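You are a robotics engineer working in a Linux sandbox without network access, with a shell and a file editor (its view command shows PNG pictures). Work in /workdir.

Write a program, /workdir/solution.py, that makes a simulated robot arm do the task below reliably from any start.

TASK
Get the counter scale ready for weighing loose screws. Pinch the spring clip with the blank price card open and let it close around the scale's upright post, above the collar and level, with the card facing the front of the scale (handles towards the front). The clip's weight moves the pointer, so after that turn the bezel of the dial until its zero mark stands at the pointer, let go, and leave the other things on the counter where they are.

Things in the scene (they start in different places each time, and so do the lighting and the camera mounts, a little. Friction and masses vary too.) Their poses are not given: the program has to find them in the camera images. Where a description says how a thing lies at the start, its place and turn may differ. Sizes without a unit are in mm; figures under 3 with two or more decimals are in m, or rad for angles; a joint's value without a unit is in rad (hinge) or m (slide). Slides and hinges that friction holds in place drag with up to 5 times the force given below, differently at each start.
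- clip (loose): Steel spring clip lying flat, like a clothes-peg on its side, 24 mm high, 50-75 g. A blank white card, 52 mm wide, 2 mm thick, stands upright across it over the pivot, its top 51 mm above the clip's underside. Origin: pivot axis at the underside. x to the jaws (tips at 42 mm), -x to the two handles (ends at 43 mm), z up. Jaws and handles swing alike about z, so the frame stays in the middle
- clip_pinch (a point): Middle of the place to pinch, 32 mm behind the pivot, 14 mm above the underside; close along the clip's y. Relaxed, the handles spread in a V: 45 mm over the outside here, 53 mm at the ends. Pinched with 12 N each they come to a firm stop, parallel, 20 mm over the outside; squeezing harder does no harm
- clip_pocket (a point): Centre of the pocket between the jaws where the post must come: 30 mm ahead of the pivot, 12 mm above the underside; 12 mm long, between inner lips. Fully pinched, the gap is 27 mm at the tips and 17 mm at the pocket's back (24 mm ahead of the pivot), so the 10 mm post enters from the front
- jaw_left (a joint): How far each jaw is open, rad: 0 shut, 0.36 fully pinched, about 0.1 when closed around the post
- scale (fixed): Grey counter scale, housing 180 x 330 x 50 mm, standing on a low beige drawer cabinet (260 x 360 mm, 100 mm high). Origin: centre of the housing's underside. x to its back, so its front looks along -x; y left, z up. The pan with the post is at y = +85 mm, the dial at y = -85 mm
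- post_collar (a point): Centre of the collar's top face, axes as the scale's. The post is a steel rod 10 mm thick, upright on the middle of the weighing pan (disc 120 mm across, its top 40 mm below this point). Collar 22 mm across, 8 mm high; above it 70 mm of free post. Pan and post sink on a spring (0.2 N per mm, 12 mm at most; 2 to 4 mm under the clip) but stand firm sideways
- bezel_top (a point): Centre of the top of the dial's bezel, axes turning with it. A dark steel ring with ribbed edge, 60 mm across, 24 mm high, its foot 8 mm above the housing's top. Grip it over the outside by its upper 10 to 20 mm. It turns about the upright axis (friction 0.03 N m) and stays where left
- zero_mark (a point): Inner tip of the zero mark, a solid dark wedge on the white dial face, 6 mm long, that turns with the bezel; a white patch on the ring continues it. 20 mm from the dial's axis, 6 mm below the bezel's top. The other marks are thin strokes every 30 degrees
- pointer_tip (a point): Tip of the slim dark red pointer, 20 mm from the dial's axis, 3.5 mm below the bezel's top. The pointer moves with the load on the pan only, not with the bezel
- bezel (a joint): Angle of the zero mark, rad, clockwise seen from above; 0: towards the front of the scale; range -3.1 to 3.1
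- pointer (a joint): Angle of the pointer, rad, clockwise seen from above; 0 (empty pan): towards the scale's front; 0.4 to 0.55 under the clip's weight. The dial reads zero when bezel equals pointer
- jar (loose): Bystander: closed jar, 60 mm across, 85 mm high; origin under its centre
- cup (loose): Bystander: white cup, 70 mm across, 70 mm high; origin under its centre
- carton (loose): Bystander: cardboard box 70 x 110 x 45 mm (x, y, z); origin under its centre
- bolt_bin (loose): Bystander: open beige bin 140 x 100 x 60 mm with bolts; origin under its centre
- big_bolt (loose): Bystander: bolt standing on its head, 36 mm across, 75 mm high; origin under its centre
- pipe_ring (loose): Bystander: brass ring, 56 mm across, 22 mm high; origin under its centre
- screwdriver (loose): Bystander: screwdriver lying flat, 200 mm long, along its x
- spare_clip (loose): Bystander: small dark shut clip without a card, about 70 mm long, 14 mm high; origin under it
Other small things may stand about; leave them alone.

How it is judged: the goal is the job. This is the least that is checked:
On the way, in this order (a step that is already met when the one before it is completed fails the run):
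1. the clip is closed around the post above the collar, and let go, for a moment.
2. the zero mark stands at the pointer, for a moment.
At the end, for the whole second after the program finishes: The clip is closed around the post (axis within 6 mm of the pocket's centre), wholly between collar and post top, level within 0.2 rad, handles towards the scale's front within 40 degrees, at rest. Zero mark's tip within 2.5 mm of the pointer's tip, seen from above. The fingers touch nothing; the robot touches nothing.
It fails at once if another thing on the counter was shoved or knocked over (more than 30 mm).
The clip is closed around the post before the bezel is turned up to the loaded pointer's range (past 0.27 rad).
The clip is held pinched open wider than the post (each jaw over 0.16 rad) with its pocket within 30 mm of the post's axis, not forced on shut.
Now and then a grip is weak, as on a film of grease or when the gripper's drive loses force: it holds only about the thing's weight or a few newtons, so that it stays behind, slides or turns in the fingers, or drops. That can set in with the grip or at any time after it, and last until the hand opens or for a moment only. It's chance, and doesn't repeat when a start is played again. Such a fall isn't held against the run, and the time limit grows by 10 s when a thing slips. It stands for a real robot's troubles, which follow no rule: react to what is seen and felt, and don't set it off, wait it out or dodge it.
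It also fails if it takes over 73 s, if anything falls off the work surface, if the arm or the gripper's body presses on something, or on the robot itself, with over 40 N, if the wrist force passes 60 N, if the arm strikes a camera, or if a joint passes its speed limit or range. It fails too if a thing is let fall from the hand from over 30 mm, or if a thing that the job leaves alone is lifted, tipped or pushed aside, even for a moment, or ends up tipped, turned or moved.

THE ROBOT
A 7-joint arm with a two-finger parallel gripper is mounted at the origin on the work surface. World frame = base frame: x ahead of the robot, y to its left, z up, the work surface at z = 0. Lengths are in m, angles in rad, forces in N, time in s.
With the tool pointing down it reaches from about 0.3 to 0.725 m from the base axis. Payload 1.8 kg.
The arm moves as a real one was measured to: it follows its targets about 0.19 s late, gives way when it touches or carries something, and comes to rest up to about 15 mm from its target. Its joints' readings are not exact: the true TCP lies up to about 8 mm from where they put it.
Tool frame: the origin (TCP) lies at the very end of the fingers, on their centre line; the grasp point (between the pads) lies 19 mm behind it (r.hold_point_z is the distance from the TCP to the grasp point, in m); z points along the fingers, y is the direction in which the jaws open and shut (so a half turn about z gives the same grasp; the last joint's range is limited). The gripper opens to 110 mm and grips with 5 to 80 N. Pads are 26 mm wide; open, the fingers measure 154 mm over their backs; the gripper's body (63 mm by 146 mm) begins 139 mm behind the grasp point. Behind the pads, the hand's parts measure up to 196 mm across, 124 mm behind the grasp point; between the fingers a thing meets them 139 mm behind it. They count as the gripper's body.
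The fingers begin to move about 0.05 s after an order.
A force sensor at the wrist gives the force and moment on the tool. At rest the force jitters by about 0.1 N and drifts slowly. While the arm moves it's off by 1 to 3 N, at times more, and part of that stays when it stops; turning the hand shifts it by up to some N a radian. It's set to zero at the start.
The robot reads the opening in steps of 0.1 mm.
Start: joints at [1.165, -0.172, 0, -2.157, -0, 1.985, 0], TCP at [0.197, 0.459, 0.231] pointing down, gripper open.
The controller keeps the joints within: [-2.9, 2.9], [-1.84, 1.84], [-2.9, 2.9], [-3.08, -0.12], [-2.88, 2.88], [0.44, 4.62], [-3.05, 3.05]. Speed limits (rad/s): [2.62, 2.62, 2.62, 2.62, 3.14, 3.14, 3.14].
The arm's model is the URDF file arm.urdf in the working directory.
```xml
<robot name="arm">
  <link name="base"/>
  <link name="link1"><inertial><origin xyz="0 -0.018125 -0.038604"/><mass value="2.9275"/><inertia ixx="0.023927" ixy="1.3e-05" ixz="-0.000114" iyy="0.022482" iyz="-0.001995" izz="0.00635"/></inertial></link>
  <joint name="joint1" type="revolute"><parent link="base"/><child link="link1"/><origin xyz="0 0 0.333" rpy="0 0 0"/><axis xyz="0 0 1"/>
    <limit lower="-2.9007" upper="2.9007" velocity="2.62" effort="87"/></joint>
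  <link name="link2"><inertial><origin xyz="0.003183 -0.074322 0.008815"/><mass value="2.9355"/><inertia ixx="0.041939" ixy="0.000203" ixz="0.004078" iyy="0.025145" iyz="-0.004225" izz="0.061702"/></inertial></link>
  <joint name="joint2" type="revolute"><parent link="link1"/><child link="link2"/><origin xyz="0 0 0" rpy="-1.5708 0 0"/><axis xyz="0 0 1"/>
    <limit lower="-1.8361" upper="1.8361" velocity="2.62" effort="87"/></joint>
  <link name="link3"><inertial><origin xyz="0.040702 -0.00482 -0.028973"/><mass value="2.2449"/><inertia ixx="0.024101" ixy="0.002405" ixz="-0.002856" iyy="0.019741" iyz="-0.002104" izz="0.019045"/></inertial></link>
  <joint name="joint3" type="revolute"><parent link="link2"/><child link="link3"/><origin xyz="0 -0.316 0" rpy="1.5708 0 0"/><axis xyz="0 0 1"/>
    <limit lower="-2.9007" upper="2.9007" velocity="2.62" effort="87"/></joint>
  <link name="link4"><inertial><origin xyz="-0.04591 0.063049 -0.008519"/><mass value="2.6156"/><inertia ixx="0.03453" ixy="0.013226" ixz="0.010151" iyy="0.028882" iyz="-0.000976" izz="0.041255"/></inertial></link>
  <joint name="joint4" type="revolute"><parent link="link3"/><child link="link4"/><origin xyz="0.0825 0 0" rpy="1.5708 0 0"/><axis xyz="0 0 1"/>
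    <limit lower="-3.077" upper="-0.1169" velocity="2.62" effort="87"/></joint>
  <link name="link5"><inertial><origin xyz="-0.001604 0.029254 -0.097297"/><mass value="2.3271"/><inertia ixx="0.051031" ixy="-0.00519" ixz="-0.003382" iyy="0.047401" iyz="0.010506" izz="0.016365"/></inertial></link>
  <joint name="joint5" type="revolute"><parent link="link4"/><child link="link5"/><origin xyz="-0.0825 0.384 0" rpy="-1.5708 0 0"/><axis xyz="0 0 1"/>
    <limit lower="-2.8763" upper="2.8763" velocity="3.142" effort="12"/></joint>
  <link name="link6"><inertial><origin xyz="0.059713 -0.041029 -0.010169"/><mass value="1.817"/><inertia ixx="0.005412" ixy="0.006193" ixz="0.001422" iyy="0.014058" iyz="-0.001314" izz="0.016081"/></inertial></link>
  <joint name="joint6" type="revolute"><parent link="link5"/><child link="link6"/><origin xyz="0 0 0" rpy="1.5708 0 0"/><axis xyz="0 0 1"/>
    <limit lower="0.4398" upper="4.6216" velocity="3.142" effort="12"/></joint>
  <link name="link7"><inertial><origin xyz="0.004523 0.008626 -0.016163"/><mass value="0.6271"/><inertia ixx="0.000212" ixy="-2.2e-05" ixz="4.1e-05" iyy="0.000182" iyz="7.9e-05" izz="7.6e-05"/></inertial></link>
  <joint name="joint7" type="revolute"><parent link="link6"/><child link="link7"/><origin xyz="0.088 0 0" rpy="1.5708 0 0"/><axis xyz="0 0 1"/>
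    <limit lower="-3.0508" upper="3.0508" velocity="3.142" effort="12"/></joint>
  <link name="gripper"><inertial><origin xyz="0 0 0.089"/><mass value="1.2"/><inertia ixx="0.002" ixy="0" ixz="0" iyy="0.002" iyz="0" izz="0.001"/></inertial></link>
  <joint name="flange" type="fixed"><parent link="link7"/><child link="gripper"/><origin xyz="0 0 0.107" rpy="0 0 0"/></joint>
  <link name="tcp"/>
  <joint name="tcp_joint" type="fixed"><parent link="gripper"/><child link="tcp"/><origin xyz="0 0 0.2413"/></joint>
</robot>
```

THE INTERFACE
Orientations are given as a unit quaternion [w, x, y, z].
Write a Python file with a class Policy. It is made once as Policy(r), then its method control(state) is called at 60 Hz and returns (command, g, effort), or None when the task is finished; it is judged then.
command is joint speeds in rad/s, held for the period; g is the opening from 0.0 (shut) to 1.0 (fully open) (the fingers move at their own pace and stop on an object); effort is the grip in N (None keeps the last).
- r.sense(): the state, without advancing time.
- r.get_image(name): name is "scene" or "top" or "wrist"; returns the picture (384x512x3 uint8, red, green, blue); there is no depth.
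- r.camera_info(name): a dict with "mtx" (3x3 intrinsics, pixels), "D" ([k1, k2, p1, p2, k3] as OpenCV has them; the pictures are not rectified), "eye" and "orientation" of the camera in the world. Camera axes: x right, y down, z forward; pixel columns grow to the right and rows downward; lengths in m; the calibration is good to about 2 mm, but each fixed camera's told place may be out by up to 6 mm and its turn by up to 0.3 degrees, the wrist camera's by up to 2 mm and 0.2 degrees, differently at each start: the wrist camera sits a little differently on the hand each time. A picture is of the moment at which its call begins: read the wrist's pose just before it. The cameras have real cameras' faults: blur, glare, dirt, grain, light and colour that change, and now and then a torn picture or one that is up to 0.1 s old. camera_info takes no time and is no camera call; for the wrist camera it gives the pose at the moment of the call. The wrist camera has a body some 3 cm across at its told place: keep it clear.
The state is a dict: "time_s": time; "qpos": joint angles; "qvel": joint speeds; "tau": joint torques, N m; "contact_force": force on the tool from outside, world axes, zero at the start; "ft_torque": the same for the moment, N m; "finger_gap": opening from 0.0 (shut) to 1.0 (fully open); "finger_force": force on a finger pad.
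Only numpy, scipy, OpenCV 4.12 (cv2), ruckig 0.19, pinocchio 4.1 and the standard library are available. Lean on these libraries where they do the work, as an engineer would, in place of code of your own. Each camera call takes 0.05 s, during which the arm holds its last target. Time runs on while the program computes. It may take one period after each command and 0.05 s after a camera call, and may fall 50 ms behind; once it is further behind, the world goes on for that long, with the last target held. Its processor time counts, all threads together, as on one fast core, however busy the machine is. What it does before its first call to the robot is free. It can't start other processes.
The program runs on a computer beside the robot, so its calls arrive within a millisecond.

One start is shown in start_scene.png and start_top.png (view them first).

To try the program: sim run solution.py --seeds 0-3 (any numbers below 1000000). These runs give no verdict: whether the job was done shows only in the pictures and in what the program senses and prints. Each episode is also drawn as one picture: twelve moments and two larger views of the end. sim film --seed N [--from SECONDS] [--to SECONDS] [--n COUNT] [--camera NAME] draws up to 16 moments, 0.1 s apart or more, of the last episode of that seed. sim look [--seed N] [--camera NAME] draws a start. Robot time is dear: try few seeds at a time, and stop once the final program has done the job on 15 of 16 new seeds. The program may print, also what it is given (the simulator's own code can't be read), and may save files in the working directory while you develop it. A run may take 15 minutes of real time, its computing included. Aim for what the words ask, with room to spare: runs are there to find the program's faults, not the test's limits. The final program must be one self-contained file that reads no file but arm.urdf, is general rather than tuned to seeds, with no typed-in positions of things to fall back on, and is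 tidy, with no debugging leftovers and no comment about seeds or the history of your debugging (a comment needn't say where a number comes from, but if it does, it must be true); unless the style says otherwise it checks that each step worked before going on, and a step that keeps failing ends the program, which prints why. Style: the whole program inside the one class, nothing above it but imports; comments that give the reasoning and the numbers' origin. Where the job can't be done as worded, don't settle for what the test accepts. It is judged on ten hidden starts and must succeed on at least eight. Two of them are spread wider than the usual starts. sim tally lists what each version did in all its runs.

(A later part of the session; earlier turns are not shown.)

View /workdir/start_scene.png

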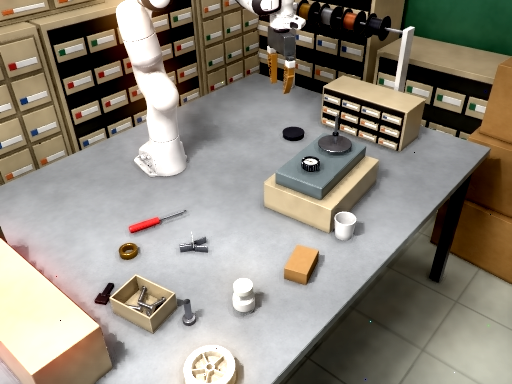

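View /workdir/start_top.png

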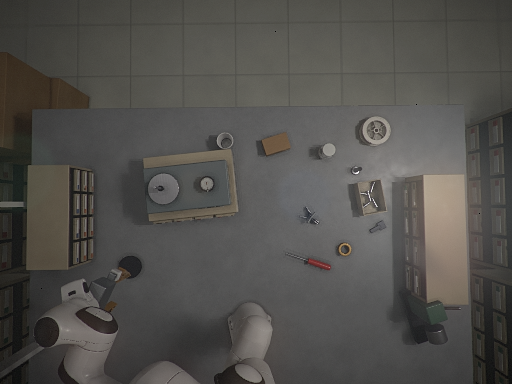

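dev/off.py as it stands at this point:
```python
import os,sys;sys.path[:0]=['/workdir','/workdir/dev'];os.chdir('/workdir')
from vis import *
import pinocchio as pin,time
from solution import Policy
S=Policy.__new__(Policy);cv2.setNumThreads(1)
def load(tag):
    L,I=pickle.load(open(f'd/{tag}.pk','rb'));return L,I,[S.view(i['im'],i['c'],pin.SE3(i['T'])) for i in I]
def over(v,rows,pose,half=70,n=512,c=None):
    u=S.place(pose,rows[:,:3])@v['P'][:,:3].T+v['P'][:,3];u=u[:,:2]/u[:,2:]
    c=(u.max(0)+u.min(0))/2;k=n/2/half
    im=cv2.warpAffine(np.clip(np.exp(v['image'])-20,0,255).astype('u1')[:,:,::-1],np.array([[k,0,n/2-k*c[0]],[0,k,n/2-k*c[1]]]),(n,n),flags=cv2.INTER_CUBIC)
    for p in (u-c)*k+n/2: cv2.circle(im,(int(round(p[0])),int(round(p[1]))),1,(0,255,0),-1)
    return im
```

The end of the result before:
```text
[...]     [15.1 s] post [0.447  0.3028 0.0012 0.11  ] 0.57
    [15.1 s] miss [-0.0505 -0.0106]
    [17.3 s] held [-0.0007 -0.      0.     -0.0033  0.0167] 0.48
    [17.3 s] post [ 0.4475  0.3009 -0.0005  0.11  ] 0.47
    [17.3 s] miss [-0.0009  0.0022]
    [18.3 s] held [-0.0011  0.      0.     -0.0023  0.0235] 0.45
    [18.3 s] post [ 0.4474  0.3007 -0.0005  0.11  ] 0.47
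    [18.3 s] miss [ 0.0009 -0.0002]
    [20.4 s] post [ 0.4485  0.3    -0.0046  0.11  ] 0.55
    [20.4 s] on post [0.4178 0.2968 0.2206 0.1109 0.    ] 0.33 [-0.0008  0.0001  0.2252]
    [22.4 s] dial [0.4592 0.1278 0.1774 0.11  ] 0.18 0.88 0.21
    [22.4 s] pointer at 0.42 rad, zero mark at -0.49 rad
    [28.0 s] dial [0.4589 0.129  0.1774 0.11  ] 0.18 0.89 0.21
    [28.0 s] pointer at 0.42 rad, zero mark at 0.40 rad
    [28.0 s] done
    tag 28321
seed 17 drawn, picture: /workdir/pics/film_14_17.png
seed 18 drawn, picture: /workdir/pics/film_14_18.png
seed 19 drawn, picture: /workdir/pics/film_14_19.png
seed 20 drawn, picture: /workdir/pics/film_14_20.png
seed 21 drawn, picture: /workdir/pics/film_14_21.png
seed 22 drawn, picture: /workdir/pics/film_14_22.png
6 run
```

```bash
cd /workdir/dev; python -c "
from off import *
o=[]
def hv(i):
    v=view(i);H=i['T']@np.diag([1,-1,-1,1.]);v['eye']=H[:3,:3].T@(v['eye']-H[:3,3]);v['R']=H[:3,:3].T@v['R'];return v
for t,ks in ((1696,(4,5,6,7)),(63420,(3,4,6,7))):
    L,I,V=load(t)
    o+=[rect(hv(I[k]),[.035,0,.021 if I[k]['gap']<.3 else -.05],0,.06,420) for k in ks]
for r in L[::6]:
    if 8<r[0]<14: print(round(r[0],2),((r[22:26]-r[26:30])*1e3).round(1),r[24].round(4),r[30:33].round(1),r[36:].round(4))
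L,I,V=load(89846)
o+=[cv2.resize(I[k]['im'][:,64:448,::-1],(420,420)) for k in (8,9,10,11)]
mont(o,4)
"
```

View /workdir/m.png

```text
8.01 [-2.   1.3 -2.7 -0.5] 0.0723 [-0.4 -0.4 -0.1] [0.0659 0.    ]
8.11 [-1.2  0.1 -1.6 -1. ] 0.0734 [-0.2 -0.1  0.2] [0.0659 0.    ]
8.36 [-0.6  0.4 -0.6 -0.2] 0.0742 [-0.4 -0.1 -0. ] [0.0659 0.    ]
8.46 [-0.5  0.4  3.7 -2.3] 0.0742 [-0.3 -0.   0.1] [0.0659 0.    ]
8.56 [-0.8 -0.1 14.6 -7.3] 0.0734 [-0.2 -0.3  1. ] [0.0659 0.    ]
8.66 [-2.3  0.5 21.7 -7.4] 0.068 [-0.9 -0.1  1.2] [0.0659 0.    ]
8.76 [-3.2  1.1 17.1 -2.9] 0.0576 [-1.1  0.4  0.4] [0.0659 0.    ]
8.86 [-3.1  1.2  5.2  0.9] 0.0452 [-0.3  0.3 -0.2] [0.0659 0.    ]
8.96 [-2.6  1.  -3.4  1. ] 0.0366 [-1.   0.1 -1.7] [0.0659 0.    ]
9.06 [-0.9 -0.3 -4.   1.1] 0.036 [ 0.2 -0.6 -0.1] [0.0659 0.    ]
9.16 [ 0.  -0.8 -2.2  1.4] 0.0378 [-0.3 -0.2  0.1] [0.0659 0.    ]
9.26 [ 1.  -0.9 -0.3  2.2] 0.0397 [-0.4  0.2 -0.2] [0.0659 0.    ]
9.36 [ 2.2 -1.   1.5  3.1] 0.0415 [-0.3 -0.1 -0. ] [0.0659 0.    ]
9.46 [ 3.4 -1.5  3.   3.7] 0.043 [-0.2 -0.   0. ] [0.0659 0.    ]
9.56 [ 4.3 -2.2  4.2  3.7] 0.0442 [-0.5 -0.4  0.2] [0.0659 0.    ]
9.66 [ 5.1 -2.8  5.   3.6] 0.045 [-0.5 -0.3  0. ] [0.0659 0.    ]
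9.76 [ 5.4 -3.4  5.5  3.3] 0.0455 [-0.3 -0.  -0.2] [0.0659 0.    ]
9.86 [ 5.  -3.9  5.4  2.6] 0.0454 [-0.3 -0.2 -0.1] [0.0659 0.    ]
9.96 [ 3.9 -3.7  4.9  1.4] 0.0449 [-0.4 -0.5  0.2] [0.0659 0.    ]
10.06 [ 2.8 -2.8  4.   0.6] 0.044 [-0.6  0.1 -0. ] [0.0659 0.    ]
10.16 [ 2.3 -2.4  3.3  0.4] 0.0433 [-0.4  0.   0. ] [0.0659 0.    ]
10.26 [ 1.8 -1.9  2.6  0.6] 0.0426 [-0.2 -0.1  0.2] [0.0659 0.    ]
10.36 [ 1.  -0.9  1.4  0.6] 0.0414 [-0.6 -0.4  0.3] [0.0659 0.    ]
10.46 [ 0.7 -0.2  2.9  0.5] 0.0408 [-0.5 -0.1 -0.3] [0.0659 0.    ]
10.56 [ 1.5 -0.8  8.8  0.7] 0.041 [-0.1 -0.2  0.3] [0.0659 0.    ]
10.66 [ 2.4 -1.5 13.5  0.6] 0.0396 [-0.2 -0.4  0.7] [0.0659 0.    ]
10.76 [ 1.4 -0.7 15.6  0.5] 0.0358 [-0.4  0.3  0.3] [0.0659 0.    ]
10.86 [ 0.9 -0.3 17.3  0.3] 0.0316 [-0.5 -0.2 -0.1] [0.0659 0.    ]
10.96 [ 1.1 -0.7 15.   0.1] 0.0274 [-0.6  0.2  0.8] [0.0659 0.    ]
11.06 [ 1.1 -1.   8.8 -0.1] 0.0228 [0.1 0.1 0.1] [0.0659 0.    ]
11.16 [ 0.3 -0.4  6.8 -0.1] 0.0198 [-0.4  0.1 -0.4] [0.0659 0.    ]
11.26 [ 0.  -0.3  8.2 -0.1] 0.0193 [-0.4 -0.   0.2] [0.0659 0.    ]
11.36 [ 0.  -0.2 10.2 -0.1] 0.0192 [-0.4 -0.   0.1] [0.0659 0.    ]
11.46 [ 0.1 -0.3 11.9 -0.1] 0.019 [-0.4 -0.2  0.3] [0.0659 0.    ]
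11.56 [ 0.8 -0.9 12.7 -0.1] 0.0177 [-0.6 -0.2  0.7] [0.0659 0.    ]
11.66 [ 1.2 -1.2 12.1 -0.1] 0.0151 [-0.7 -0.8  0.3] [0.0659 0.    ]
11.76 [ 1.3 -1.3 11.2 -0.1] 0.0122 [-0.3  0.1 -0. ] [0.0659 0.    ]
11.86 [ 1.6 -1.5 11.3 -0.1] 0.0103 [-0.3 -0.1  0.2] [0.0659 0.    ]
11.96 [ 2.5 -2.2 12.5 -0.1] 0.0095 [-0.3  0.3  0.3] [0.0659 0.    ]
12.06 [ 3.4 -2.9 13.8 -0.1] 0.0088 [-0.2 -0.4  0.8] [0.0659 0.    ]
12.16 [ 2.9 -2.5 13.5 -0.1] 0.0065 [-0.1 -0.2  0.6] [0.0659 0.    ]
12.26 [ 2.2 -1.9 11.4 -0.1] 0.0024 [-1.2  1.2  8.6] [0.0659 5.6904]
12.36 [ 2.8 -2.5 11.7 -6.5] 0.0029 [-1.2  0.5  3.4] [0.0659 1.6792]
12.46 [  2.7  -2.4   5.  -14.3] 0.0026 [-1.   0.5  6.2] [0.0659 3.0688]
12.56 [ 2.8 -2.4 -2.1 -5.7] 0.0026 [-1.1  0.5  6.3] [0.0659 3.1522]
12.66 [ 2.9 -2.5 -3.4 -0.1] 0.0031 [-1.3  0.4  2.2] [0.0659 0.9611]
12.76 [ 3.1 -2.6 -3.  -0.1] 0.0034 [-0.4 -0.1  0.4] [0.0659 0.0049]
12.86 [ 2.3 -2.  -3.3 -0.1] 0.0032 [ 0.2 -0.1  0.4] [0.0659 0.3635]
12.96 [ 2.1 -1.9 -3.3 -0.1] 0.0031 [ 0.1 -0.4  0.9] [0.0659 0.4729]
13.06 [ 2.1 -1.9 -3.3 -0.1] 0.0031 [ 0.2 -0.5  0.8] [0.0659 0.3863]
13.16 [ 1.6 -1.5 -3.2 -0.1] 0.0032 [-0.  -0.4  0.4] [0.0659 0.1838]
13.26 [ 0.7 -0.8 -2.9 -0.1] 0.0035 [-0.2 -0.2  0.2] [0.0659 0.017 ]
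13.36 [ 0.7 -0.7 -2.  -0.1] 0.0044 [-0.3 -0.2 -0.3] [0.0659 0.0003]
13.46 [ 1.1 -1.1 -0.7 -0.1] 0.0058 [-0.4 -0.2  0.5] [0.0519 0.1702]
13.56 [ 0.9 -0.9  0.3 -0.1] 0.0067 [-0.2 -0.1 -0.3] [ 0.0165 43.6217]
13.66 [ 0.6 -0.6  0.4 -0. ] 0.0068 [-0.5 -0.  -1. ] [ 0.0165 39.9482]
13.91 [ 0.6 -0.6 -0.4 -2.8] 0.0068 [-0.3 -0.2 -0.6] [ 0.0165 39.9481]
```

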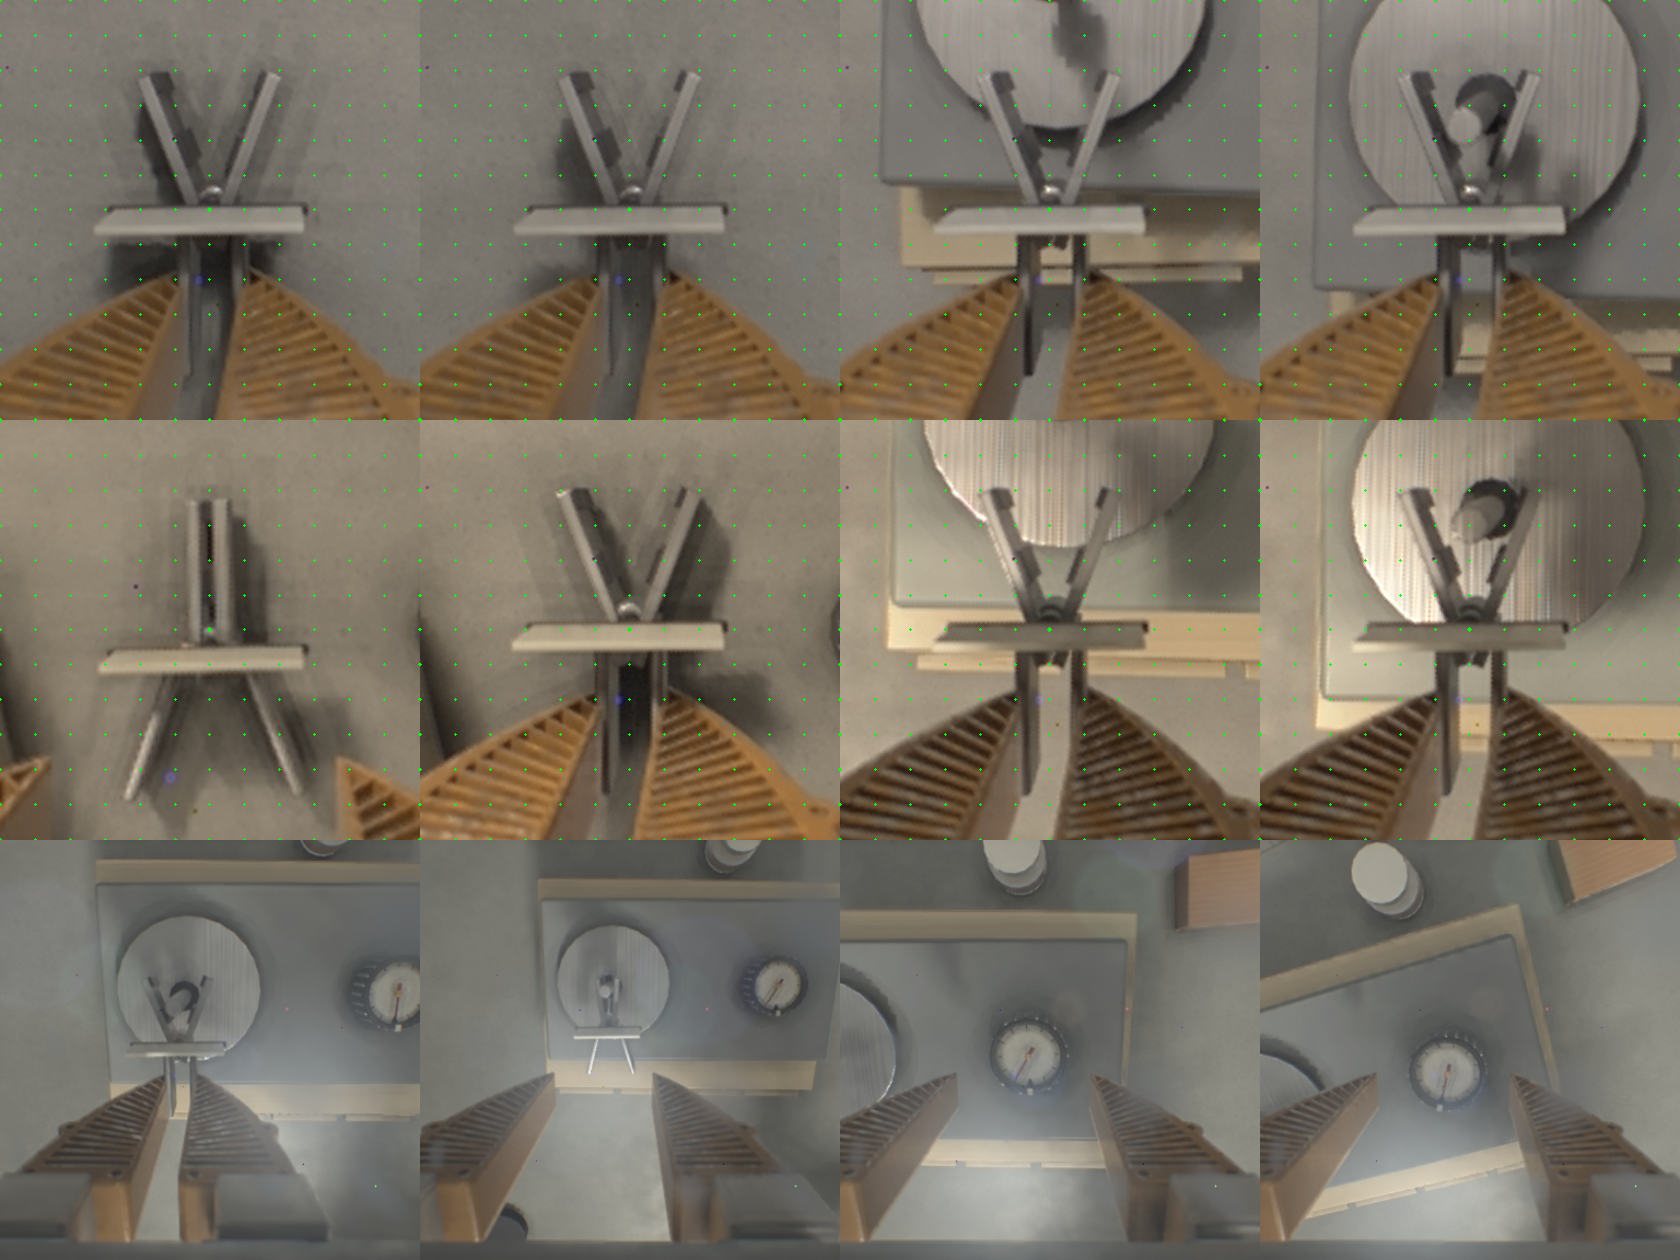

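```bash
cd /workdir/dev; python -c "
from off import *
import glob
from scipy.ndimage import gaussian_filter as G
def hv(i):
    v=view(i);H=i['T']@np.diag([1,-1,-1,1.]);v['eye']=H[:3,:3].T@(v['eye']-H[:3,3]);v['R']=H[:3,:3].T@v['R'];return v
acc=0;acc2=0;n=0
for t in (57486,86958,26172,19027,28321,1696,89846):
    L,I,V=load(t)
    ks=[k for k in range(len(I)) if .14<I[k]['gap']<.16][:4]
    h,sc=S.find_held(V[ks[0]],[(x,0,0,0,0) for x in (.032,.036)],(0,1,3));print(t,h,sc,S.find_held(V[ks[0]],[h],(0,1,2,3)))
    for k in ks:
        im=np.log(rect(hv(I[k]),[h[0]+.015,h[1],.022],h[3],.032,768,False).astype('f4').mean(2)+20)
        g=np.hypot(*np.gradient(G(im,3)));acc=acc+g/(g+.008);acc2=acc2+im;n+=1
o=[cv2.cvtColor(cv2.normalize(a,None,0,255,cv2.NORM_MINMAX).astype('u1'),cv2.COLOR_GRAY2BGR) for a in(acc,acc2)]
e=S.clip_edges(.36);eye=np.array([.078-.035,-.02,.222])
for p in e:
    q=eye+(p[:3]-[0,0,.002]-eye)*(.022-eye[2])/(p[2]-.002-eye[2])
    cv2.circle(o[0],(int(384-q[1]*12000),int(384-(q[0]-.015)*12000)),2,(0,0,255),-1)
mont(o,2)
"
```

View /workdir/m.png

```text
57486 [ 0.0354  0.0009  0.     -0.0063  0.    ] 0.6649453 (array([ 0.0352,  0.001 , -0.0011, -0.0065,  0.    ]), np.float32(0.67407846))
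86958 [ 0.0354 -0.0008  0.      0.0184  0.    ] 0.61306447 (array([ 0.0349, -0.0006, -0.0023,  0.0224,  0.    ]), np.float32(0.67791677))
26172 [ 0.0373 -0.001   0.      0.0127  0.    ] 0.55664974 (array([ 0.0369, -0.0008, -0.002 ,  0.0143,  0.    ]), np.float32(0.5762923))
19027 [ 0.0359 -0.0001  0.     -0.0206  0.    ] 0.5346345 (array([ 0.035 ,  0.0003, -0.0039, -0.0212,  0.    ]), np.float32(0.5800966))
28321 [ 0.0333 -0.0008  0.      0.0119  0.    ] 0.6977926 (array([ 0.0331, -0.0007, -0.0012,  0.0122,  0.    ]), np.float32(0.66110396))
1696 [0.0365 0.     0.     0.0033 0.    ] 0.5173464 (array([ 0.0358, -0.    , -0.0024,  0.0144,  0.    ]), np.float32(0.52521664))
89846 [ 0.0357 -0.0003  0.      0.0051  0.    ] 0.49063382 (array([ 0.0354, -0.0002, -0.0015,  0.0068,  0.    ]), np.float32(0.47673708))
```

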